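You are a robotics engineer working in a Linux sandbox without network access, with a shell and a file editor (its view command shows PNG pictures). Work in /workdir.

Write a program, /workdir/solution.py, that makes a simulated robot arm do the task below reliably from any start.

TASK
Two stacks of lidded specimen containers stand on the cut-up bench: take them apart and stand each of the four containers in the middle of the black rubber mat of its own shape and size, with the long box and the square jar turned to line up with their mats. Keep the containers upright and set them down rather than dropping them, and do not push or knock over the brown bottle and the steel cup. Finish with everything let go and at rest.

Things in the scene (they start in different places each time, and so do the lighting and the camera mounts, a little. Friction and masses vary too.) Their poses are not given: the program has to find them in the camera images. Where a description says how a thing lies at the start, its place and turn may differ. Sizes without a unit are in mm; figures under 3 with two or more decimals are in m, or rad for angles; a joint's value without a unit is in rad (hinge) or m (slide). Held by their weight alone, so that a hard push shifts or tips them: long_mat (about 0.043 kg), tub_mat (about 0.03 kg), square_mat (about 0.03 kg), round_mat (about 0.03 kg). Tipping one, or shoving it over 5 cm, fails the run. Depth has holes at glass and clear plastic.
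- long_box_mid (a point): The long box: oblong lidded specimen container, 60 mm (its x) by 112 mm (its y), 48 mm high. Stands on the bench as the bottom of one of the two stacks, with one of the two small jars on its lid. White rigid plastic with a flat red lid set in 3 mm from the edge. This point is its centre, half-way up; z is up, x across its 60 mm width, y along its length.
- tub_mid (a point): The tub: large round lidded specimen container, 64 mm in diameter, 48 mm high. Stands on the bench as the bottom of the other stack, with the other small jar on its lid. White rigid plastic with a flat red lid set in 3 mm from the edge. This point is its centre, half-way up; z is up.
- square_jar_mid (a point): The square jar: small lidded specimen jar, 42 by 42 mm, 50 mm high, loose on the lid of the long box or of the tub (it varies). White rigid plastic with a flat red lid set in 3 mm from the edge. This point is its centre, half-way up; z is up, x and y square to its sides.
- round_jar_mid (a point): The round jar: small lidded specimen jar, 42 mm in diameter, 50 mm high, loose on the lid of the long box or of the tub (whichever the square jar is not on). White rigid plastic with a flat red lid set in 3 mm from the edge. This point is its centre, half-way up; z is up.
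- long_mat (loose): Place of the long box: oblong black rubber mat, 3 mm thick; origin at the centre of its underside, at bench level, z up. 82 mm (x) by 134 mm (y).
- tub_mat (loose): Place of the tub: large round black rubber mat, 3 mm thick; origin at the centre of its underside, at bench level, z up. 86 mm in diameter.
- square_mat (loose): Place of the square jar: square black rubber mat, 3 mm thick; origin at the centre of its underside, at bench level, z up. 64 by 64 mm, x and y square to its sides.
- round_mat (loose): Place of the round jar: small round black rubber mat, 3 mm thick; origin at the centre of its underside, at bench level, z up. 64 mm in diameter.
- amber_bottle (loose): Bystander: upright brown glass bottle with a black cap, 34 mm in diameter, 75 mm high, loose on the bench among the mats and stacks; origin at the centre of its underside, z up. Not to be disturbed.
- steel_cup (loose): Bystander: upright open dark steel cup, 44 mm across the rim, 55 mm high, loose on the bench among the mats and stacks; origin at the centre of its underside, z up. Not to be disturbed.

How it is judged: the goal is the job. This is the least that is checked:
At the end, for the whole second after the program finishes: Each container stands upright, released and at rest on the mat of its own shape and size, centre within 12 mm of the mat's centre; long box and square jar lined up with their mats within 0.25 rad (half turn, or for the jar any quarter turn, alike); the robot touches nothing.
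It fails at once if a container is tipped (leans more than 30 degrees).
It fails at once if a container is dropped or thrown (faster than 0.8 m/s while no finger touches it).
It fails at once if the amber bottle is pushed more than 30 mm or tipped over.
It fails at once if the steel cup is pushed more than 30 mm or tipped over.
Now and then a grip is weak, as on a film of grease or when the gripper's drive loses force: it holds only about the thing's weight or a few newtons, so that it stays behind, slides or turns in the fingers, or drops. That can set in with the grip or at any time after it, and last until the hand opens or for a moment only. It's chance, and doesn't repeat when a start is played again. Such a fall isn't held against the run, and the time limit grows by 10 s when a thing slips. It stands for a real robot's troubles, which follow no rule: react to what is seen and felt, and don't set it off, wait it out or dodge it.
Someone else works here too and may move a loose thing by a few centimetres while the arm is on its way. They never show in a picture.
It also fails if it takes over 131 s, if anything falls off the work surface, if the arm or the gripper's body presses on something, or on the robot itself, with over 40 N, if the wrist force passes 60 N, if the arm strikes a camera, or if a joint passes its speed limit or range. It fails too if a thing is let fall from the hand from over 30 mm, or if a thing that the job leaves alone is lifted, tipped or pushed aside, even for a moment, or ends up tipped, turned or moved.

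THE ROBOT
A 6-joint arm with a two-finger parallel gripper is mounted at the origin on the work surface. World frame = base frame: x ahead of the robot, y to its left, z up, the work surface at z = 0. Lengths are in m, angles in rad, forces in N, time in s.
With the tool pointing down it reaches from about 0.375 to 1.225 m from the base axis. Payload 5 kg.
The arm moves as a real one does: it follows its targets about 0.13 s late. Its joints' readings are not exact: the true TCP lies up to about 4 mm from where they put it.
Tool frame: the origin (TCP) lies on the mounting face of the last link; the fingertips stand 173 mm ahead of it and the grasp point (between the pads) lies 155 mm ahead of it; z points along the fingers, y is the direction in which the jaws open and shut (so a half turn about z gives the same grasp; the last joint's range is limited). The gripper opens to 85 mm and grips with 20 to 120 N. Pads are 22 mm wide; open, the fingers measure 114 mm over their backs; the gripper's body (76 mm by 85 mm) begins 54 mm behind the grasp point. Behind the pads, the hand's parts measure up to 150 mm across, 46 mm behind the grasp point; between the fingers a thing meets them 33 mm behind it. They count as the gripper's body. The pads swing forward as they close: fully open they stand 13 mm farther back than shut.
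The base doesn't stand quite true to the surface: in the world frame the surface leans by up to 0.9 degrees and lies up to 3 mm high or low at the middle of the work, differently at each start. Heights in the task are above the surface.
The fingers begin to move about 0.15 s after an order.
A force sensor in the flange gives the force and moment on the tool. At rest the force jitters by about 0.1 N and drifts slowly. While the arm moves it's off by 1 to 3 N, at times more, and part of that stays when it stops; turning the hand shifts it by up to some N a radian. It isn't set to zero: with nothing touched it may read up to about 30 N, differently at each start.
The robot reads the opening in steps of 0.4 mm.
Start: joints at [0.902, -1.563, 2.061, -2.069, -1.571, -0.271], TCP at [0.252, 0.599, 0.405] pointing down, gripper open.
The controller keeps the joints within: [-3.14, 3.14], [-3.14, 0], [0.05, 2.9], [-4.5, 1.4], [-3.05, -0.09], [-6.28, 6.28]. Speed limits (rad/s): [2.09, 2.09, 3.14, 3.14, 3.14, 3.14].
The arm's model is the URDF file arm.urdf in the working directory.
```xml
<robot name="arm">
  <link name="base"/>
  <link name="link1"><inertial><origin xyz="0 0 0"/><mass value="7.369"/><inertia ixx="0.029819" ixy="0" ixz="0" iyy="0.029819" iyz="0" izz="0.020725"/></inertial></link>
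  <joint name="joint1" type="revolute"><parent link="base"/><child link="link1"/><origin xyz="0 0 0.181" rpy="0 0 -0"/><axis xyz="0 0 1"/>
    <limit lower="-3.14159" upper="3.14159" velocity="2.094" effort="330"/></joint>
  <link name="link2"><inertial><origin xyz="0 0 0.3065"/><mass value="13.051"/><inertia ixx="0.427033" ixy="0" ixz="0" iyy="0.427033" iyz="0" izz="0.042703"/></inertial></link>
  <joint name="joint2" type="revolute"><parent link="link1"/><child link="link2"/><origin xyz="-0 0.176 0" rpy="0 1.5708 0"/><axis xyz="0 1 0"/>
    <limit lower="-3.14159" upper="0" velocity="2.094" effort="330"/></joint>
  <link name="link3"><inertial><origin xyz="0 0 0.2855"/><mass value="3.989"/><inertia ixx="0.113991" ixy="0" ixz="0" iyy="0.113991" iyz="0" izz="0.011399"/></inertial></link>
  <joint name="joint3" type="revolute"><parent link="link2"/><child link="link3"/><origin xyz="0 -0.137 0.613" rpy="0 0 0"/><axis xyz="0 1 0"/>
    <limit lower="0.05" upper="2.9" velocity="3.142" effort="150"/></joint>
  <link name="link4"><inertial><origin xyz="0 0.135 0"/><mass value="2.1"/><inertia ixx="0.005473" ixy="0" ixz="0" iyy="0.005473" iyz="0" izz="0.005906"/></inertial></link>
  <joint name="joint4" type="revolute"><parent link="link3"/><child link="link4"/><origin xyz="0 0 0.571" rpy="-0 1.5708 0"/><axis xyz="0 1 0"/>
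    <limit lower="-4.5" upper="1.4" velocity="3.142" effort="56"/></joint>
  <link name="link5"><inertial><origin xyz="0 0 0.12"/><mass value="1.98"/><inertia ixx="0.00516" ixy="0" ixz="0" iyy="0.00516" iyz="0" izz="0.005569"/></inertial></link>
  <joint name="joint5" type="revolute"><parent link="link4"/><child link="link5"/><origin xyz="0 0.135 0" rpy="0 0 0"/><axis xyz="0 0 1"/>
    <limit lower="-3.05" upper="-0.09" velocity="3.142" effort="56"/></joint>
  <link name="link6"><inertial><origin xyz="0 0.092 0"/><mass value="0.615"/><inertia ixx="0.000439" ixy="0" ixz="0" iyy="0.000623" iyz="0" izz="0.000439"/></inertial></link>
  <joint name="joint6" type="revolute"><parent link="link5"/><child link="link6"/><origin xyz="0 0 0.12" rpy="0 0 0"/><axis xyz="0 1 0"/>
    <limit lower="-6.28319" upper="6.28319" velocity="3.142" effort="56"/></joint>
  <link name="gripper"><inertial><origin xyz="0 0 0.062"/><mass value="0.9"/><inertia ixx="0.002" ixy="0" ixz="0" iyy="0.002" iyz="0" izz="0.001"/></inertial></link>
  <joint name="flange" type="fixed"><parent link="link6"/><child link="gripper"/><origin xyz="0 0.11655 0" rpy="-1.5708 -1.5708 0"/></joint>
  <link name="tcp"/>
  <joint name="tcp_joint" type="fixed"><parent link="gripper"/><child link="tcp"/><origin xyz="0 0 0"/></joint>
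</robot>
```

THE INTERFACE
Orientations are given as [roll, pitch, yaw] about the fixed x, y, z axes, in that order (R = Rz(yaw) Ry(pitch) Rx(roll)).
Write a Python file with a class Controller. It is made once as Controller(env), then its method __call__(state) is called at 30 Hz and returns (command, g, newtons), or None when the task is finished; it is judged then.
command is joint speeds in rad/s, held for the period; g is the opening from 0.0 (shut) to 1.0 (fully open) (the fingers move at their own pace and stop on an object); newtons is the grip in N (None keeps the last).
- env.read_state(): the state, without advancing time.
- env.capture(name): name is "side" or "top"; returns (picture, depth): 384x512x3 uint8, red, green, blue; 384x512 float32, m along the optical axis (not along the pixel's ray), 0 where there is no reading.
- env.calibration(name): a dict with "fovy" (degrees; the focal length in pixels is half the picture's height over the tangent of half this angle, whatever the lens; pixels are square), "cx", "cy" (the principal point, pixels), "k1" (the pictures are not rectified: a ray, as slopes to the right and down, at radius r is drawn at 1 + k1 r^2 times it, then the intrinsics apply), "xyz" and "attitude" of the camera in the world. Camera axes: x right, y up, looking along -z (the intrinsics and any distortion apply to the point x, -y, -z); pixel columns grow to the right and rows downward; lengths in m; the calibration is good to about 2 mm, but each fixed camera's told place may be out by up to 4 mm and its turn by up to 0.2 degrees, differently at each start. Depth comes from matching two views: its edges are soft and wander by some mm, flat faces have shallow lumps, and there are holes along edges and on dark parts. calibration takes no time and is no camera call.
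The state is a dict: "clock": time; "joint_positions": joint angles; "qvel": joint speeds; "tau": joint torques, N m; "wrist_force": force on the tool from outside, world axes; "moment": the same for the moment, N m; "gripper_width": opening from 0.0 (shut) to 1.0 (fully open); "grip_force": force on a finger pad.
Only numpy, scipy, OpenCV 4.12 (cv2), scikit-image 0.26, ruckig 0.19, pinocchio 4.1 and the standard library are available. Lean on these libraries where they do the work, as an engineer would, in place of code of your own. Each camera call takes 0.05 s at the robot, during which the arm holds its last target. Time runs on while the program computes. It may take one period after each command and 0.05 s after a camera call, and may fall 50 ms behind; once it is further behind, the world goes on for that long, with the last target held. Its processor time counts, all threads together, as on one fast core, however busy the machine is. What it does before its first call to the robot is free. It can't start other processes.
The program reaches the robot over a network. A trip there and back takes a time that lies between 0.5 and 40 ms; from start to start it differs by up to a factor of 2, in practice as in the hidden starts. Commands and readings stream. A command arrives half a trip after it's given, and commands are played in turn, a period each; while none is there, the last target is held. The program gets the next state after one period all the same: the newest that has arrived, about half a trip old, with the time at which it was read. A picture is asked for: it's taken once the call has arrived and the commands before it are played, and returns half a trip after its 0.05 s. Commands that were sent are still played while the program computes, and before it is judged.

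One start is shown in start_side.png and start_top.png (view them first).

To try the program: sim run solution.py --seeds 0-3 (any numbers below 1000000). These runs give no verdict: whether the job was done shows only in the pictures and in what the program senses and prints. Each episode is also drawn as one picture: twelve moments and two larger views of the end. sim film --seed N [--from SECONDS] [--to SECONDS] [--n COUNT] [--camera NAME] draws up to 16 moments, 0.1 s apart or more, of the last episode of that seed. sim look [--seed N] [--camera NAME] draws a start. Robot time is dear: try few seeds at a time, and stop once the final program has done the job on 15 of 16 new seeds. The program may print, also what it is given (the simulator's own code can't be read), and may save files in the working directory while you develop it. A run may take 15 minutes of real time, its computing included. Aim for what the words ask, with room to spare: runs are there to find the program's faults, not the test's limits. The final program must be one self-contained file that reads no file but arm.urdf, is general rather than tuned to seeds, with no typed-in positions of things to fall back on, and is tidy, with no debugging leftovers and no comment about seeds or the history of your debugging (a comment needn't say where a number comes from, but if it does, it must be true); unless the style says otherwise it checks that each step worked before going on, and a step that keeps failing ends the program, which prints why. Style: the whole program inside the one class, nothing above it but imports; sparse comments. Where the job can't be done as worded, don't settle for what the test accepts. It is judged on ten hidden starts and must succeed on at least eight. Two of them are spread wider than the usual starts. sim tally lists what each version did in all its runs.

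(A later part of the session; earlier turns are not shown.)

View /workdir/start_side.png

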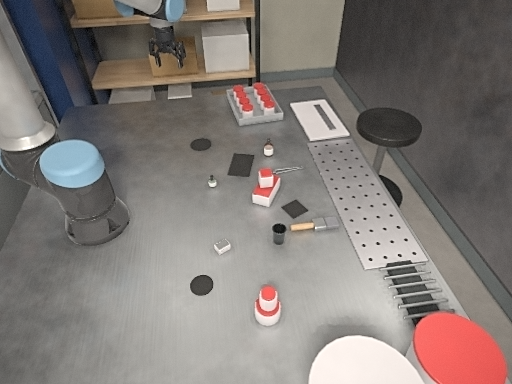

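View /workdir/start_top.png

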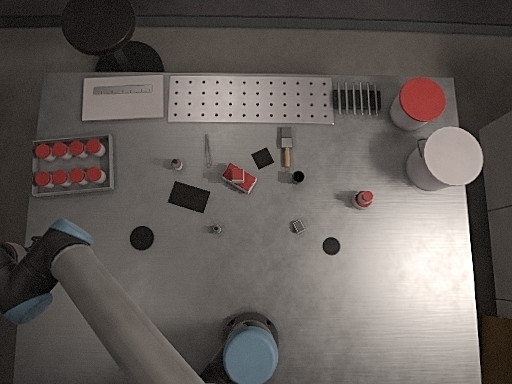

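```bash
cd /workdir; cat > solution.py <<'E'
from itertools import product
from types import SimpleNamespace

import cv2
import numpy as np
import pinocchio as pin
import ruckig
from scipy import ndimage
from scipy.optimize import least_squares
from scipy.spatial import cKDTree
from scipy.spatial.transform import Rotation
from skimage.graph import route_through_array
from skimage.segmentation import clear_border


class Controller:
    """Look, move one container, look again, until all four are seen on their mats.

    Poses are [x, y, z, yaw] in a frame levelled to the bench. A thing's z is its underside;
    the hand's pose is its grasp point, with the jaws closing along the pose's x axis.
    """

    DT = 1 / 30
    # width, length, height, turn after which the shape repeats (0: round)
    SHAPES = {
        "long box": (0.060, 0.112, 0.048, np.pi),
        "tub": (0.064, 0.064, 0.048, 0.0),
        "square jar": (0.042, 0.042, 0.050, np.pi / 2),
        "round jar": (0.042, 0.042, 0.050, 0.0),
    }
    JARS = ("square jar", "round jar")
    LID, MAT = -0.003, 0.011  # their outlines, relative to the container's
    MAT_THICKNESS = 0.003
    CELL = 0.003
    AREA = ((0.12, 0.80), (-0.56, 0.56))
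    COLOUR_BLUR = 1.2  # pixels

    GRASP_POINT, FINGERTIP, STROKE = 0.155, 0.018, 0.085
    MIN_REACH = 0.39
    GRIP = 40.0
    TRAVEL_Z = 0.17
    GOOD_OFFSET, GOOD_TURN = 0.006, 0.10
    MAX_TRIES = 5

    class Failure(Exception):
        pass

    def __init__(self, env):
        self.env = env
        self.model = pin.buildModelFromUrdf("arm.urdf")
        self.data = self.model.createData()
        self.tcp = self.model.getFrameId("tcp")
        axes = [np.arange(low, high, self.CELL) for low, high in self.AREA]
        self.grid = np.stack(np.meshgrid(*axes, indexing="ij"), -1)
        self.cameras = {name: self.make_camera(name) for name in ("top", "side")}
        self.views, self.mats, self.things = {}, {}, {}
        self.clutter = np.zeros((0, 3))
        self.placings = []
        self.opening = self.STROKE
        self.steps = self.run()

    def __call__(self, state):
        self.state = state
        try:
            return next(self.steps), min(self.opening / self.STROKE, 1.0), self.GRIP
        except StopIteration:
            self.say("done: all four containers stand on their mats")
        except self.Failure as reason:
            self.say(f"giving up: {reason}")
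        return None

    def say(self, text):
        print(f"[{self.state['clock']:5.1f} s] {text}")

    # ---- the job ----

    def run(self):
        self.level_cameras()
        self.q = np.array(self.state["joint_positions"])
        self.pose = self.hand_pose()
        self.home = self.pose.copy()
        self.align_cameras()
        tries = dict.fromkeys(self.SHAPES, 0)
        placed = None
        while True:
            yield from self.survey()
            if placed:
                self.learn_bias(*placed)
            todo = [name for name in self.SHAPES if not self.in_place(name)]
            if not todo:
                return
            plan = self.next_move(todo)
            tries[plan.name] += 1
            if tries[plan.name] > self.MAX_TRIES:
                raise self.Failure(f"the {plan.name} is not on its mat after {self.MAX_TRIES} tries")
            placed = None
            if (yield from self.pick(plan)) and (yield from self.place(plan)):
                placed = plan.name, plan.pick[3], self.pose[3]
            yield from self.park()

    def error(self, name):
        delta = self.things[name] - self.mats[name]
        return delta[:2], self.wrap(delta[3], self.SHAPES[name][3])

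    def in_place(self, name):
        offset, turn = self.error(name)
        return (np.linalg.norm(offset) < self.GOOD_OFFSET and abs(turn) < self.GOOD_TURN
                and self.things[name][2] <= self.MAT_THICKNESS)

    def pick(self, plan):
        name = plan.name
        grasp = plan.pick + self.correction(plan.pick)
        hover = self.at_height(grasp, max(grasp[2] + 0.065, 0.115))
        self.opening = plan.opening
        yield from self.swing(hover)
        yield from self.settle()
        views = self.glance()
        if self.lid_moved(name, views) or self.clearance(plan, plan.pick) < min(plan.room, 0.01) - 0.004:
            self.say(f"something moved at the {name}; looking again")
            return False
        if not (yield from self.move(grasp, 0.08, self.touch_guard(8.0))):
            self.say(f"touched something while reaching for the {name}")
            return False
        yield from self.set_jaws(0.0)
        if abs(self.width() - self.SHAPES[name][0]) > 0.005:
            self.say(f"bad grip on the {name}: jaws at {self.width() * 1000:.0f} mm")
            yield from self.set_jaws(plan.opening)
            return False
        return True

    def place(self, plan):
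        name = plan.name

        def lost():
            return self.width() < self.SHAPES[name][0] - 0.009

        target = plan.place
        route = self.route(name, self.pose, target + self.correction(target))
        yield from self.move(route[0], 0.15, lost)
        for _ in range(self.MAX_TRIES):
            if not lost():
                yield from self.follow(route, 0.28, 0.8, lost)
                yield from self.settle()
            if lost():
                self.say(f"the {name} slipped out of the fingers")
                return False
            revised = self.revise_target(plan, target)
            if revised is None:
                break
            target = revised
            route = self.route(name, self.pose, target + self.correction(target))
            yield from self.move(route[0], 0.15, lost)
        else:
            raise self.Failure(f"no steady place to set the {name} down")
        yield from self.lower(target[2], lost)
        held = not lost()
        if held:
            yield from self.set_jaws(plan.opening)
        else:
            self.say(f"the {name} slipped out above its mat")
        return held

    def lower(self, rest_z, lost):
        """Go down by feel: the container may have slid and hang lower than planned."""
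        yield from self.move(self.at_height(self.pose, rest_z + 0.035), 0.12, self.touch_guard(10.0))
        floor = self.at_height(self.pose, rest_z - 0.008)
        last_touch = np.inf
        while not lost():
            touched = self.touch_guard(4.0)
            if (yield from self.move(floor, 0.02, lambda: touched() or lost())) or lost():
                return
            touch = self.stop_z
            yield from self.move(self.at_height(self.pose, touch), 0.05)
            if touch < rest_z + 0.007 or last_touch - touch < 0.001:
                return
            last_touch = touch
            yield from self.move(self.at_height(self.pose, touch + 0.003), 0.05)
            yield from self.settle()

    def park(self):
        if self.pose[2] < 0.14:
            yield from self.move(self.at_height(self.pose, 0.14), 0.25)
        yield from self.swing(self.home)
        yield from self.settle()

    def learn_bias(self, name, pick_yaw, place_yaw):
        """The jaws centre a thing along one axis only, so a placing shows part of the hand-eye bias."""
        offset, turn = self.error(name)
        self.say(f"{name} is {np.linalg.norm(offset) * 1000:.1f} mm and {abs(turn):.2f} rad off its mat")
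        if np.linalg.norm(offset) < 0.012:
            effect = np.eye(2) - np.outer(self.rot(place_yaw)[:, 1], self.rot(pick_yaw)[:, 1])
            mat = self.mats[name]
            self.placings.append((mat[:2], effect, offset - effect @ self.correction(mat)[:2]))

    def correction(self, pose):
        normal, moment = 0.15 * np.eye(2), np.zeros(2)
        for where, effect, seen in self.placings:
            weight = 0.15 + np.exp(-np.linalg.norm(where - pose[:2]) / 0.1)
            normal += weight * effect.T @ effect
            moment += weight * effect.T @ seen
        return np.r_[-np.linalg.solve(normal, moment), 0.0, 0.0]

    # ---- planning ----

    def next_move(self, todo):
        covered = {self.support(pose, self.things) for pose in self.things.values() if pose[2] > 0.02}
        plans = [self.plan_move(name) for name in todo if name not in covered]
        plans = [plan for plan in plans if plan.room > -0.006]
        if not plans:
            raise self.Failure("no room for the hand to move the " + " or the ".join(todo))
        return max(plans, key=lambda plan: (plan.room > 0, self.things[plan.name][2] > 0.02, plan.room))

    def plan_move(self, name):
        """Prefer a deep, central, wide-open grasp, and give that up only to gain room."""
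        width, length, height, _ = self.SHAPES[name]
        shifts = (0.0, -0.01, 0.01, -0.02, 0.02) if length > width else (0.0,)
        plans = []
        for shift, depth, gap in product(shifts, (0.020, 0.010), (0.012, 0.008)):
            plan = SimpleNamespace(name=name, shift=shift, height=height - depth,
                                   opening=min(width + 2 * gap, self.STROKE))
            plan.pick = self.best_grasp(plan, self.things[name], self.home[3])
            plan.place = self.best_grasp(plan, self.seat(name), plan.pick[3])
            rooms = self.clearance(plan, plan.pick), self.clearance(plan, plan.place)
            plan.room = min(*rooms, self.seat_room(name, self.seat(name)))
            plan.merit = np.minimum(rooms, 0.008).sum() - 0.3 * abs(shift) + 0.3 * depth + 0.6 * gap
            plans.append(plan)
            if plans[0].room > 0.008:
                break
        return max(plans, key=lambda plan: plan.merit)

    def seat(self, name):
        return self.at_height(self.mats[name], self.MAT_THICKNESS)

    def best_grasp(self, plan, thing, near_yaw):
        step = self.SHAPES[plan.name][3] or np.pi / 18
        xy = thing[:2] + self.rot(near_yaw + self.wrap(thing[3] - near_yaw, np.pi))[:, 1] * plan.shift
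        turns = self.wrap(thing[3] + np.arange(0, np.pi - 1e-6, step) - near_yaw, np.pi)
        points = self.obstacles(plan.name)

        def merit(pose):
            hides_lid = abs(np.sin(pose[3]))
            room = min(self.clearance(plan, pose, points), 0.04)
            return room - 0.003 * hides_lid - 0.001 * abs(pose[3] - near_yaw)

        return max((np.r_[xy, thing[2] + plan.height, near_yaw + turn] for turn in turns), key=merit)

    def obstacles(self, name):
        """Points on the tops of everything but the named container."""
        points = [self.clutter]
        for other, pose in self.things.items():
            if other != name:
                rim, _ = self.outline(other, pose, -0.004)
                points.append(np.c_[rim, np.full(len(rim), pose[2] + self.SHAPES[other][2])])
        return np.vstack(points)

    def clearance(self, plan, hand, points=None):
        """Horizontal gap between the open hand, which widens upwards, and the nearest obstacle."""
        points = self.obstacles(plan.name) if points is None else points
        rise = points[:, 2] + 0.008 - hand[2]
        fingers = plan.opening / 2 + 0.015
        half = np.c_[np.interp(rise, [0.005, 0.046], [fingers, min(fingers + 0.024, 0.075)]),
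                     np.interp(rise, [0.01, 0.045, 0.054], [0.012, 0.02, 0.043])]
        gap = self.box_distance((points[:, :2] - hand[:2]) @ self.rot(hand[3]), half)
        return gap[rise > -self.FINGERTIP].min(initial=1.0) - 0.004

    def seat_room(self, name, seat):
        return self.distance(name, seat, self.obstacles(name)[:, :2]).min() - 0.004

    def revise_target(self, plan, target):
        """Look once more before setting down; returns a new hand pose, or None if this one stands."""
        name = plan.name
        views = self.glance()
        moved = False
        for view in views.values():
            edges = self.mat_edges(view)
            pose, score = self.find_mat(name, edges)
            if score > max(0.5, self.mat_score(name, self.mats[name], edges) + 0.2) \
                    and np.linalg.norm(pose[:2] - self.mats[name][:2]) > 0.008:
                self.say(f"the {name}'s mat has moved")
                self.mats[name], moved = pose, True
                break
        room = min(self.clearance(plan, target), self.seat_room(name, self.seat(name)))
        if not moved and room > min(plan.room, 0.01) - 0.004:
            return None
        revised = self.best_grasp(plan, self.seat(name), plan.place[3])
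        if min(self.clearance(plan, revised), self.seat_room(name, self.seat(name))) < -0.004:
            self.say(f"the {name}'s mat is blocked; taking it back")
            revised = plan.pick
        return None if np.allclose(revised, target) else revised

    def route(self, name, start, goal):
        """A level path that clears everything near it and, where it can, does not pass over things."""
        points = self.obstacles(name)
        grid = self.grid[::3, ::3]
        radius = np.hypot(*self.SHAPES[name][:2]) / 2
        gap = cKDTree(points[:, :2]).query(grid, distance_upper_bound=0.2)[0] - radius
        cost = 1 + 12 * np.clip(1 - gap / 0.035, 0, 3) ** 2
        cost[np.linalg.norm(grid, axis=-1) < self.MIN_REACH] = 1000
        ends = [np.unravel_index(np.linalg.norm(grid - pose[:2], axis=-1).argmin(), cost.shape)
                for pose in (start, goal)]
        cells, _ = route_through_array(cost, *ends)
        xy = self.smooth(np.array([start[:2], *(grid[cell] for cell in cells[2:-2]), goal[:2]]), 0.025)
        near = cKDTree(xy).query(points[:, :2])[0] < 0.14
        grasp_height = self.SHAPES[name][2] - 0.015
        z = max(points[near, 2].max(initial=0.05) + 0.022 + grasp_height, start[2])
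        return np.c_[xy, np.full(len(xy), z), np.linspace(start[3], goal[3], len(xy))]

    # ---- motion ----

    def width(self):
        return self.state["gripper_width"] * self.STROKE

    def hand_pose(self):
        pin.framesForwardKinematics(self.model, self.data, np.array(self.state["joint_positions"]))
        tool = self.bench.actInv(self.data.oMf[self.tcp])
        axes = tool.rotation
        return np.r_[tool.translation + self.GRASP_POINT * axes[:, 2], np.arctan2(axes[1, 1], axes[0, 1])]

    def step_to(self, pose):
        """Joint speeds that bring the arm's target to this pose in one period."""
        c, s = np.cos(pose[3]), np.sin(pose[3])
        axes = np.array([[-s, c, 0], [c, s, 0], [0, 0, -1.0]])
        goal = self.bench * pin.SE3(axes, pose[:3] + [0, 0, self.GRASP_POINT])
        q = self.q.copy()
        for _ in range(3):
            jacobian = pin.computeFrameJacobian(self.model, self.data, q, self.tcp)
            pin.framesForwardKinematics(self.model, self.data, q)
            q += np.linalg.solve(jacobian, pin.log6(self.data.oMf[self.tcp].actInv(goal)).vector)
        speeds = (q - self.q) / self.DT
        speeds /= max(1.0, np.max(np.abs(speeds) / (0.85 * self.model.velocityLimit)))
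        self.q, self.pose = self.q + speeds * self.DT, pose
        return speeds

    def follow(self, path, speed, acceleration, abort=None):
        """Run along a path of poses; brakes and returns False if abort() comes true."""
        along = np.r_[0, np.cumsum(np.linalg.norm(np.diff(path, axis=0) * [1, 1, 1, 0.2], axis=1))]
        timing, now, then = ruckig.Ruckig(1, self.DT), ruckig.InputParameter(1), ruckig.OutputParameter(1)
        now.target_position = [along[-1]]
        now.max_velocity, now.max_acceleration, now.max_jerk = [speed], [acceleration], [10 * acceleration]
        complete, result = True, ruckig.Result.Working
        while result == ruckig.Result.Working:
            if complete and abort and abort():
                complete, self.stop_z = False, self.hand_pose()[2]
                now.control_interface = ruckig.ControlInterface.Velocity
                now.max_acceleration, now.max_jerk = [2.5], [100.0]
            result = timing.update(now, then)
            then.pass_to_input(now)
            yield self.step_to(np.array([np.interp(then.new_position[0], along, axis) for axis in path.T]))
        return complete

    def move(self, goal, speed, abort=None):
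        return (yield from self.follow(np.array([self.pose, goal]), speed, 1.0, abort))

    def swing(self, goal):
        """Take the empty hand round the base, above everything."""
        ends = [[np.hypot(*pose[:2]), np.arctan2(pose[1], pose[0]), max(pose[2], self.TRAVEL_Z), pose[3]]
                for pose in (self.pose, goal)]
        radius, bearing, z, yaw = np.linspace(*ends, 40).T
        arc = np.c_[radius * np.cos(bearing), radius * np.sin(bearing), z, yaw]
        path = self.smooth(np.vstack([self.pose, arc, goal]) * [1, 1, 1, 0.2], 0.02) / [1, 1, 1, 0.2]
        length = np.linalg.norm(np.diff(arc, axis=0) * [1, 1, 1, 0.2], axis=1).sum()
        duration = max(np.ptp(bearing) / 1.3, np.ptp(yaw - bearing) / 2.0, length / 0.8, 0.1)
        yield from self.follow(path, max(length / duration, 0.2), 1.6)

    def settle(self):
        for tick in range(20):
            yield np.zeros(6)
            if tick >= 4 and np.abs(self.state["qvel"]).max() < 0.01:
                return

    def set_jaws(self, opening):
        self.opening = opening
        widths = []
        while len(widths) < 90:
            yield np.zeros(6)
            widths.append(self.width())
            if opening and widths[-1] > opening - 0.003:
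                return
            if not opening and len(widths) > 12 and np.ptp(widths[-6:]) < 0.0005:
                return
        if opening:
            raise self.Failure("the fingers do not open")

    def touch_guard(self, newtons):
        """A test for a quick rise in the upward force; the sensor's slow drift does not trip it."""
        history = []

        def touched():
            history.append(self.state["wrist_force"][2])
            return history[-1] - np.median(history[-20:]) > newtons

        return touched

    # ---- cameras ----

    def make_camera(self, name):
        told = self.env.calibration(name)
        focal = 192 / np.tan(np.radians(told["fovy"]) / 2)
        centre = np.array([told["cx"], told["cy"]])
        matrix = np.array([[focal, 0, centre[0]], [0, focal, centre[1]], [0, 0, 1]])
        pixels = np.dstack(np.meshgrid(np.arange(512.0), np.arange(384.0)))
        slopes = cv2.undistortPoints(pixels.reshape(-1, 1, 2), matrix, np.array([told["k1"], 0, 0, 0]))
        axes = Rotation.from_euler("xyz", told["attitude"]).as_matrix() * [1, -1, -1]
        rays = np.dstack([slopes.reshape(pixels.shape), np.ones(pixels.shape[:2])]) @ axes.T
        return SimpleNamespace(focal=focal, centre=centre, k1=told["k1"], axes=axes, rays=rays,
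                               origin=np.array(told["xyz"], float), balance=np.ones(3, np.float32))

    def look(self, name, frames):
        camera = self.cameras[name]
        pictures, depths = zip(*(self.env.capture(name) for _ in range(frames)))
        colour = np.mean(pictures, axis=0, dtype=np.float32) * camera.balance
        readings = np.count_nonzero(depths, axis=0)
        depth = cv2.medianBlur(np.float32(np.sum(depths, axis=0) / np.maximum(readings, 1)), 3)
        points = camera.origin + camera.rays * depth[..., None]
        return SimpleNamespace(camera=camera, colour=colour, points=points,
                               height=np.float32(np.where(depth > 0, points[..., 2], 0)),
                               red=colour @ np.float32([1, -2, 1]), hidden=np.zeros(depth.shape, bool))

    def level_cameras(self):
        """Fit the bench in each depth image; it also serves as the grey for white balance."""
        pivot = np.array([0.5, 0.0, 0.0])
        planes = []
        for name, camera in self.cameras.items():
            view = self.look(name, 3)
            points = view.points[::2, ::2] - pivot
            bench = np.all(np.abs(points) < [0.25, 0.48, 0.03], axis=-1)
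            design, z = np.c_[points[bench][:, :2], np.ones(bench.sum())], points[bench][:, 2]
            plane = np.zeros(3)
            for band in (0.03, 0.012, 0.008, 0.008):
                flat = np.abs(design @ plane - z) < band
                plane = np.linalg.lstsq(design[flat], z[flat], rcond=None)[0]
            planes.append(plane)
            frame = self.plane_frame(plane, pivot)
            camera.origin = frame.actInv(camera.origin)
            camera.axes, camera.rays = frame.rotation.T @ camera.axes, camera.rays @ frame.rotation
            grey = np.percentile(view.colour[::2, ::2][bench], 35, axis=0)
            camera.balance = np.float32(grey.mean() / grey)
        self.bench = self.plane_frame(np.mean(planes, axis=0), pivot)

    def align_cameras(self):
        """Split the difference between where the two cameras see the mats."""
        self.find_mats(self.look("top", 2))
        edges = self.mat_edges(self.look("side", 2))
        found = {name: self.find_mat(name, edges, 0.025) for name in self.mats}
        gaps = [pose[:2] - self.mats[name][:2] for name, (pose, score) in found.items() if score > 0.6]
        if gaps:
            half = np.median(gaps, axis=0) / 2
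            self.cameras["top"].origin[:2] += half
            self.cameras["side"].origin[:2] -= half

    @staticmethod
    def project(camera, points):
        local = (points - camera.origin) @ camera.axes
        slopes = local[..., :2] / local[..., 2:]
        stretch = 1 + camera.k1 * (slopes[..., :1] ** 2 + slopes[..., 1:] ** 2)
        return np.float32(slopes * stretch * camera.focal + camera.centre)

    @staticmethod
    def cast(camera, z, window=np.s_[:, :]):
        """Where the pixels' rays meet the level z."""
        rays = camera.rays[window]
        return camera.origin[:2] + rays[..., :2] * ((z - camera.origin[2]) / rays[..., 2:])

    def rectify(self, camera, image, z):
        pixels = self.project(camera, np.dstack([self.grid, np.full(self.grid.shape[:2], z)]))
        return cv2.remap(np.float32(image), pixels, None, cv2.INTER_LINEAR, borderMode=cv2.BORDER_REPLICATE)

    # ---- reading the scene ----

    def survey(self):
        """With the arm parked, find the mats, the containers and whatever else stands about."""
        for _ in range(3):
            self.views = {name: self.look(name, 2) for name in self.cameras}
            missing = self.find_mats(self.views["top"]) or self.find_containers(self.views["top"])
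            if not missing:
                self.clutter = np.vstack([self.find_clutter(view) for view in self.views.values()])
                return
            yield from self.settle()
        raise self.Failure(f"cannot find {missing}")

    def glance(self):
        """Look past the hand, and note clutter that was not there at the last survey."""
        corners = np.array(list(product((-0.07, 0.07), (-0.02, 0.02), (-0.02, 0.16))))
        corners = np.c_[corners[:, :2] @ self.rot(self.pose[3]).T, corners[:, 2]] + self.pose[:3]
        views = {name: self.look(name, 1) for name in self.cameras}
        for name, view in views.items():
            risen = view.height - cv2.dilate(self.views[name].height, np.ones((3, 3))) > 0.015
            robot = np.uint8(risen & (view.height > 0.088))
            cv2.fillConvexPoly(robot, cv2.convexHull(np.int32(self.project(view.camera, corners))), 1)
            view.hidden = cv2.dilate(robot, np.ones((5, 5))) > 0
            risen = cv2.morphologyEx(np.uint8(risen & ~view.hidden), cv2.MORPH_OPEN, np.ones((3, 3))) > 0
            self.clutter = np.vstack([self.clutter, self.find_clutter(view, risen)])
        return views

    def find_clutter(self, view, mask=True):
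        crest = cv2.dilate(view.height, np.ones((5, 5))) - view.height < 0.012
        raised = cv2.morphologyEx(np.uint8(view.height > 0.014), cv2.MORPH_OPEN, np.ones((3, 3))) > 0
        points = view.points[mask & crest & raised & (view.height < 0.11)]
        low, high = np.transpose(self.AREA)
        points = points[np.all((points[:, :2] > low) & (points[:, :2] < high), axis=1)]
        for name, pose in self.things.items():
            points = points[self.distance(name, pose, points[:, :2]) > 0.012]
            on_mat = self.distance(name, self.mats[name], points[:, :2]) < self.MAT + 0.005
            points = points[~on_mat | (points[:, 2] > 0.025)]
        return points

    def lid_moved(self, name, views):
        pose, match, energy = self.things[name], 0.0, np.zeros(2)
        for key, view in views.items():
            xy = self.cast(view.camera, pose[2] + self.SHAPES[name][2])
            rim = (np.abs(self.distance(name, pose, xy) - self.LID) < 0.007) & ~view.hidden
            if rim.sum() > 20:
                before, now = (np.array(np.gradient(v.red))[:, rim].ravel() for v in (self.views[key], view))
                match += before @ now
                energy += before @ before, now @ now
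        return match < 0.75 * np.sqrt(energy.prod())

    def find_mats(self, view):
        edges = self.mat_edges(view)
        for name in self.SHAPES:
            pose, score = self.find_mat(name, edges)
            if score < (0.3 if name in self.mats else 0.55):
                return f"the {name}'s mat"
            self.mats[name] = pose
        return None

    def mat_edges(self, view):
        """Brightness gradient on the bench, and its direction alone along the borders of dark patches."""
        light, hidden = cv2.split(self.rectify(view.camera, np.dstack([view.colour[..., 0], view.hidden]),
                                               self.MAT_THICKNESS))
        light = cv2.GaussianBlur(light, (0, 0), 0.7)
        slope = np.dstack(np.gradient(light))
        bench = cv2.medianBlur(np.uint8(light.clip(1, 255)), 71).astype(np.float32)
        dark = np.clip((0.85 - cv2.erode(light, np.ones((5, 5))) / bench) / 0.15, 0, 1) * (1 - hidden)
        strength = np.maximum(np.hypot(*cv2.split(slope)), 0.08 * bench)
        return SimpleNamespace(slope=slope, direction=slope * (dark / strength)[..., None])

    def sample(self, field, points, normals):
        cells = np.float32((points - self.grid[0, 0]) / self.CELL)
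        return np.sum(cv2.remap(field, cells[..., 1], cells[..., 0], cv2.INTER_CUBIC) * normals, axis=-1)

    def mat_score(self, name, pose, edges):
        rim, normals = self.outline(name, pose, self.MAT)
        return np.mean(self.sample(edges.direction, rim[None], normals).clip(0, 1) ** 3)

    def find_mat(self, name, edges, reach=0.08):
        """Search for the mat's outline, near its last place if it has one; returns pose and share seen."""
        window = self.window(self.mats[name], reach + 0.085) if name in self.mats else np.s_[:, :]
        grid, field = self.grid[window], edges.direction[window].copy()
        allowed = np.linalg.norm(grid - self.mats[name][:2], axis=-1) < reach if name in self.mats else True
        for other, pose in self.mats.items():
            if other != name:
                field[self.distance(other, pose, grid, self.MAT) < 0.005] = 0
        guesses = []
        for yaw in np.arange(0, self.SHAPES[name][3] or 0.1, np.pi / 24):
            rim, normals = self.outline(name, np.array([0, 0, 0, yaw]), self.MAT)
            kernel = np.zeros((57, 57, 2), np.float32)
            np.add.at(kernel, tuple(np.int32(np.round(rim / self.CELL) + 28).T), normals)
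            votes = sum(cv2.filter2D(field[..., k], -1, kernel[..., k], borderType=cv2.BORDER_CONSTANT)
                        for k in range(2)) * allowed
            guesses.append((votes.max(), np.r_[grid.reshape(-1, 2)[votes.argmax()], 0, yaw]))
        pose = max(guesses, key=lambda guess: guess[0])[1]
        for span in (0.008, 0.005, 0.004):
            rim, normals = self.outline(name, pose, self.MAT)
            steps = np.linspace(-span, span, 33)
            probes = rim + steps[:, None, None] * normals
            peak = self.sample(edges.slope, probes, normals).argmax(axis=0)
            clean = self.sample(edges.direction, probes, normals)[peak, np.arange(len(rim))] > 0.7
            clean &= np.abs(steps[peak]) < span
            arm = rim - pose[:2]
            design = np.c_[normals, arm[:, 0] * normals[:, 1] - arm[:, 1] * normals[:, 0]][clean]
            damping = np.diag([0.5, 0.5, 1e-4])
            pose[[0, 1, 3]] += np.linalg.solve(design.T @ design + damping, design.T @ steps[peak][clean])
        return pose, self.mat_score(name, pose, edges)

    def find_containers(self, view):
        """Find the four lids; returns what is missing, if anything."""
        red = view.red > 0.25 * (view.colour[..., 0] + 10)
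        tall = (view.height > 0.078) & (view.height < 0.12)
        upper = self.rectify(view.camera, red & tall, 0.098) > 0.5
        lower, behind = cv2.split(self.rectify(view.camera, np.dstack([red, tall]), 0.049))
        evidence = np.float32(np.where(behind > 0.5, 0.3, 2.0 * clear_border(lower > 0.5) - 1))
        labels, count = ndimage.label(clear_border(upper))
        blobs = sorted((self.grid[labels == k + 1] for k in range(count)), key=len)
        jars = [np.r_[blob.mean(axis=0), 0.048, 0] for blob in blobs[-2:] if len(blob) > 50]

        found = {}
        for name in ("long box", "tub"):
            riders = [jar for jar in jars if name == "tub" and not self.support(jar, found)]
            found[name] = self.on_bench(riders[0]) if riders else self.claim_lid(name, evidence)
            if found[name] is None:
                return f"the {name} standing upright"
        evidence[self.distance("tub", found["tub"], self.grid) < 0] = -1
        while len(jars) < 2:
            jars.append(self.claim_lid("round jar", evidence))
            if jars[-1] is None:
                return "both jars standing upright"

        fits = {}
        for (index, jar), name in product(enumerate(jars), self.JARS):
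            base = self.support(jar, found) if jar[2] > 0.02 else None
            under = {base: found[base]} if base else {}
            z = found[base][2] + self.SHAPES[base][2] if base else jar[2]
            yaws = np.arange(0, self.SHAPES[name][3] or 0.1, np.pi / 4)
            fits[index, name] = min((self.fit_lids(view, {**under, name: np.r_[jar[:2], z, yaw]})
                                     for yaw in yaws), key=lambda fit: fit.misfit)
        chosen = min(([fits[key] for key in enumerate(order)] for order in (self.JARS, self.JARS[::-1])),
                     key=lambda pair: pair[0].misfit * pair[1].misfit)
        chosen += [self.fit_lids(view, {name: pose}) for name, pose in found.items()
                   if not any(name in fit.poses for fit in chosen)]
        for fit in chosen:
            if fit.misfit > 0.2:
                return "a clear view of the " + " and the ".join(fit.poses)
        self.things = {name: pose for fit in chosen for name, pose in fit.poses.items()}
        return None

    def claim_lid(self, name, evidence):
        """Take the best match for this lid out of the map of red evidence."""
        cells = self.grid[:45, :45] - self.grid[22, 22]
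        best, pose = 0.35, None
        for yaw in np.arange(0, self.SHAPES[name][3] or 0.1, np.pi / 18):
            kernel = np.float32(self.distance(name, np.array([0, 0, 0, yaw]), cells, self.LID) < 0)
            votes = cv2.filter2D(evidence, -1, kernel / kernel.sum())
            if votes.max() > best:
                best, pose = votes.max(), np.r_[self.grid.reshape(-1, 2)[votes.argmax()], 0, yaw]
        if pose is None:
            return None
        evidence[self.distance(name, pose, self.grid) < 0.002] = -1
        return self.on_bench(pose)

    def on_bench(self, pose):
        on_mat = any(self.distance(name, mat, pose[:2], self.MAT) < 0 for name, mat in self.mats.items())
        return self.at_height(pose, self.MAT_THICKNESS * on_mat)

    def support(self, jar, things):
        return next((name for name, pose in things.items()
                     if name not in self.JARS and self.distance(name, pose, jar[:2]) < 0.003), None)

    def fit_lids(self, view, stack):
        """Refine the poses of a stack (bottom first) by drawing its lids and comparing with the picture."""
        names, guess = list(stack), np.array(list(stack.values()))
        rims = [np.insert(self.outline(name, pose, 0.012)[0], 2, pose[2] + self.SHAPES[name][2], axis=1)
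                for name, pose in stack.items()]
        left, top, across, down = cv2.boundingRect(self.project(view.camera, np.vstack(rims)))
        window = np.s_[max(top, 0):top + down, max(left, 0):left + across]
        seen = view.red[window].ravel()
        levels = [np.array([self.cast(view.camera, pose[2] + self.SHAPES[name][2] - drop, window)
                            for drop in (0, 0.003, 0.014, 0.026, 0.038, 0.05)[:6 if k else 2]])
                  for k, (name, pose) in enumerate(stack.items())]

        def unpack(change):
            return guess + np.insert(change.reshape(-1, 3) * [0.003, 0.003, 0.15], 2, 0, axis=1)

        def residual(change):
            layers = []
            for name, pose, xy in zip(names, unpack(change), levels):
                if layers:
                    layers[0] *= np.clip(0.5 + self.distance(name, pose, xy[1:]).min(axis=0) / 0.0035, 0, 1)
                layers.append(np.clip(0.5 - self.distance(name, pose, xy[:2], self.LID).min(axis=0) / 0.0035, 0, 1))
            drawn = [cv2.GaussianBlur(layer, (0, 0), self.COLOUR_BLUR).ravel() for layer in layers]
            design = np.column_stack([*drawn, np.ones(len(seen))])
            return design @ np.linalg.lstsq(design, seen, rcond=None)[0] - seen

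        fit = least_squares(residual, np.zeros(3 * len(names)), loss="soft_l1", f_scale=6, ftol=1e-3, max_nfev=15)
        return SimpleNamespace(poses=dict(zip(names, unpack(fit.x))),
                               misfit=np.sqrt(2 * fit.cost / len(seen)) / max(np.percentile(seen, 95), 1))

    # ---- geometry ----

    @staticmethod
    def rot(yaw):
        c, s = np.cos(yaw), np.sin(yaw)
        return np.array([[c, -s], [s, c]])

    @staticmethod
    def wrap(angle, period):
        return (angle + period / 2) % period - period / 2 if period else 0.0

    @staticmethod
    def at_height(pose, z):
        return np.array([pose[0], pose[1], z, pose[3]])

    @staticmethod
    def plane_frame(plane, pivot):
        lean = Rotation.from_rotvec([plane[1], -plane[0], 0]).as_matrix()
        return pin.SE3(lean, pivot + [0, 0, plane[2]] - lean @ pivot)

    @staticmethod
    def box_distance(local, half):
        excess = np.abs(local) - half
        x, y = excess[..., 0], excess[..., 1]
        return np.hypot(np.maximum(x, 0), np.maximum(y, 0)) + np.minimum(np.maximum(x, y), 0)

    @staticmethod
    def smooth(path, radius):
        """Round off a polyline's corners, keeping its ends."""
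        along = np.r_[0, np.cumsum(np.linalg.norm(np.diff(path, axis=0), axis=1))]
        even = np.linspace(0, along[-1], int(10 * along[-1] / radius) + 2)
        dense = np.column_stack([np.interp(even, along, axis) for axis in path.T])
        padded = np.pad(dense, ((40, 40), (0, 0)), "reflect", reflect_type="odd")
        return ndimage.gaussian_filter1d(padded, 10, axis=0)[40:-40]

    def window(self, pose, reach):
        low, high = (np.int32((pose[:2] + side - self.grid[0, 0]) / self.CELL).clip(0) for side in (-reach, reach))
        return np.s_[low[0]:high[0], low[1]:high[1]]

    def distance(self, name, pose, xy, grow=0.0):
        """Signed distance from the container's outline, grown on every side."""
        width, length, _, period = self.SHAPES[name]
        local = xy - pose[:2]
        if not period:
            return np.hypot(local[..., 0], local[..., 1]) - width / 2 - grow
        return self.box_distance(local @ self.rot(pose[3]), np.array([width, length]) / 2 + grow)

    def outline(self, name, pose, grow):
        """Points round the grown outline, and their outward normals."""
        width, length, _, period = self.SHAPES[name]
        half = np.array([width, length]) / 2 + grow
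        if period:
            points, normals = [], []
            for normal in np.array([[1, 0], [0, 1], [-1, 0], [0, -1]]):
                extent = abs(normal[::-1] @ half) - 0.003
                for along in np.linspace(-extent, extent, int(extent / 0.0015)):
                    points.append(normal * half + normal[::-1] * along)
                    normals.append(normal)
        else:
            angles = np.linspace(0, 2 * np.pi, 72, endpoint=False)
            normals = np.c_[np.cos(angles), np.sin(angles)]
            points = normals * half
        turn = self.rot(pose[3]).T
        return np.array(points) @ turn + pose[:2], np.array(normals) @ turn
E
cat > off.py <<'E'
import pickle,sys,time,numpy as np,cv2
cv2.setNumThreads(1)
from solution import Controller
np.set_printoptions(precision=3,suppress=True,linewidth=200)
class Env:
    def __init__(s,d): s.d=d; s.i=0
    def calibration(s,n): return s.d[n+'_cal']
    def capture(s,n): s.i+=1; return s.d[n][s.i%len(s.d[n])]
T=[]
for s in range(int(sys.argv[1]),int(sys.argv[2])):
    d=pickle.load(open(f'data/s{s}.pkl','rb')); c=Controller(Env(d))
    log=[];f0=c.fit_lids
    def f(v,st):
        r=f0(v,st); log.append(''.join(n[0] for n in st)+'%.3f'%r.misfit); return r
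    c.fit_lids=f
    t=time.process_time(); r=c(d['state']); t=time.process_time()-t
    print(s,'%.2fs'%t,*log)
    if r is None: continue
    e={n:c.mat_edges(v) for n,v in c.views.items()}
    print('   ',np.array([c.mat_score(n,p,e['top']) for n,p in c.mats.items()]),*[('%.2f'%r[1],((r[0]-c.mats[n])[:2]*1000).round(0).tolist()) for n in c.mats for r in [c.find_mat(n,e['side'])]],'room',np.array([c.plan_move(n).room for n in c.SHAPES]))
    v=c.views['top'];K=2.4
    im=cv2.resize(v.colour[...,::-1].clip(0,255).astype('u1'),None,fx=K,fy=K,interpolation=cv2.INTER_CUBIC)
    def dots(P,col):
        for u,w in (c.project(v.camera,P)+.5)*K-.5: cv2.circle(im,(round(u),round(w)),0,col,-1)
    dots(c.clutter*[1,1,0],(255,255,0))
    for n in c.SHAPES:
        dots(np.insert(c.outline(n,c.mats[n],c.MAT)[0],2,.003,1),(0,255,0))
        p=c.things[n];dots(np.insert(c.outline(n,p,c.LID)[0],2,p[2]+c.SHAPES[n][2],1),(0,255,255))
        pl=c.plan_move(n); dots(c.route(n,pl.pick,pl.place)[::2,:3]*[1,1,0],(255,0,0))
    T.append(im[int(105*K):int(275*K),int(110*K):int(400*K)])
for k in range(0,len(T)-7,8): cv2.imwrite(f'pics/o{k//8}.png',np.vstack([np.hstack(T[i:i+2]) for i in range(k,k+8,2)]))
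print(c.home)
E
OMP_NUM_THREADS=1 python3 off.py 0 16
```

View /workdir/pics/o0.png

```text
0 0.77s ls0.065 ls0.054 lr0.047 ts0.048 ts0.046 tr0.063
    [0.978 0.99  0.978 0.991] ('0.96', [-1.0, -2.0]) ('1.00', [1.0, 0.0]) ('0.96', [-0.0, 0.0]) ('0.99', [0.0, 0.0]) room [-0.047 -0.046  0.046  0.032]
1 0.80s ls0.049 ls0.053 lr0.044 ts0.036 ts0.034 tr0.045
    [0.987 0.991 0.972 0.989] ('0.99', [-1.0, 2.0]) ('0.97', [-0.0, -2.0]) ('0.98', [0.0, 2.0]) ('0.98', [1.0, -2.0]) room [-0.039 -0.046  0.035  0.045]
2 0.74s ts0.057 ts0.060 tr0.045 ls0.067 ls0.065 lr0.075
    [0.978 0.994 0.972 0.991] ('0.93', [-0.0, -1.0]) ('0.99', [-1.0, -3.0]) ('0.97', [0.0, 1.0]) ('0.99', [1.0, 1.0]) room [-0.046 -0.047  0.142  0.163]
3 0.74s ts0.082 ts0.081 tr0.059 ls0.057 ls0.053 lr0.053
    [0.986 0.992 0.972 0.991] ('0.98', [0.0, -1.0]) ('0.99', [-0.0, 0.0]) ('0.97', [0.0, -0.0]) ('0.99', [-0.0, 1.0]) room [-0.047 -0.047  0.087  0.067]
4 0.75s ts0.074 ts0.075 tr0.054 ls0.042 ls0.042 lr0.053
    [0.982 0.991 0.98  0.994] ('0.98', [-0.0, 1.0]) ('0.94', [-2.0, -0.0]) ('0.66', [0.0, 0.0]) ('1.00', [2.0, -2.0]) room [-0.046 -0.047  0.019  0.068]
5 0.72s ts0.084 ts0.078 tr0.053 ls0.048 ls0.046 lr0.058
    [0.982 0.991 0.974 0.992] ('0.96', [-1.0, 0.0]) ('0.99', [1.0, -0.0]) ('0.95', [-2.0, -0.0]) ('1.00', [2.0, 1.0]) room [-0.046 -0.047  0.075  0.111]
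6 0.76s ls0.063 ls0.058 lr0.050 ts0.046 ts0.044 tr0.066
    [0.988 0.99  0.975 0.993] ('0.98', [-0.0, -1.0]) ('0.94', [0.0, 1.0]) ('0.96', [0.0, -3.0]) ('0.99', [-1.0, 1.0]) room [-0.047 -0.046  0.06   0.068]
7 0.77s ls0.063 ls0.062 lr0.057 ts0.037 ts0.037 tr0.051
    [0.981 0.99  0.971 0.99 ] ('0.99', [0.0, -0.0]) ('0.97', [-1.0, -2.0]) ('0.98', [0.0, 1.0]) ('1.00', [0.0, 0.0]) room [-0.047 -0.046  0.062  0.056]
8 0.80s ls0.047 ls0.046 lr0.036 ts0.038 ts0.036 tr0.059
    [0.978 0.994 0.974 0.99 ] ('0.99', [-0.0, -0.0]) ('1.00', [0.0, 0.0]) ('0.96', [-0.0, 1.0]) ('1.00', [0.0, -0.0]) room [-0.047 -0.046  0.061  0.033]
9 0.76s ts0.059 ts0.057 tr0.072 ls0.076 ls0.074 lr0.069
    [0.981 0.992 0.975 0.992] ('0.98', [-0.0, -0.0]) ('0.99', [1.0, 0.0]) ('0.98', [2.0, -1.0]) ('0.98', [-2.0, -0.0]) room [-0.038 -0.046  0.049  0.042]
10 0.73s ls0.061 ls0.064 lr0.045 ts0.035 ts0.034 tr0.058
    [0.981 0.994 0.97  0.997] ('0.91', [-1.0, -1.0]) ('0.97', [-0.0, -0.0]) ('0.99', [2.0, 0.0]) ('1.00', [0.0, 1.0]) room [-0.047 -0.047  0.11   0.047]
11 0.77s ls0.051 ls0.048 lr0.042 ts0.045 ts0.043 tr0.060
    [0.985 0.992 0.977 0.993] ('0.99', [0.0, -0.0]) ('0.99', [-0.0, -0.0]) ('0.98', [0.0, 0.0]) ('1.00', [-0.0, 0.0]) room [-0.04  -0.047  0.119  0.046]
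12 0.76s ls0.069 ls0.068 lr0.066 ts0.053 ts0.053 tr0.069
    [0.986 0.993 0.973 0.987] ('0.89', [-3.0, -1.0]) ('0.99', [1.0, 0.0]) ('0.87', [-1.0, -0.0]) ('0.99', [1.0, 0.0]) room [-0.047 -0.046  0.042  0.053]
13 0.77s ls0.063 ls0.063 lr0.058 ts0.049 ts0.047 tr0.063
    [0.985 0.992 0.983 0.995] ('0.98', [0.0, 1.0]) ('0.98', [-0.0, -1.0]) ('0.97', [1.0, 1.0]) ('0.99', [-1.0, -1.0]) room [-0.038 -0.046  0.046  0.058]
14 0.74s ts0.055 ts0.060 tr0.036 ls0.059 ls0.059 lr0.063
    [0.98  0.989 0.973 0.989] ('0.96', [0.0, -4.0]) ('1.00', [1.0, 2.0]) ('0.99', [-1.0, 2.0]) ('0.99', [-0.0, -2.0]) room [-0.047 -0.046  0.083  0.058]
15 0.72s ts0.089 ts0.089 tr0.067 ls0.060 ls0.058 lr0.071
    [0.985 0.991 0.975 0.994] ('0.96', [2.0, -2.0]) ('0.99', [0.0, -1.0]) ('0.98', [-0.0, 1.0]) ('0.99', [-1.0, 1.0]) room [-0.046 -0.047  0.048  0.062]
[ 0.252  0.602  0.248 -0.398]
```

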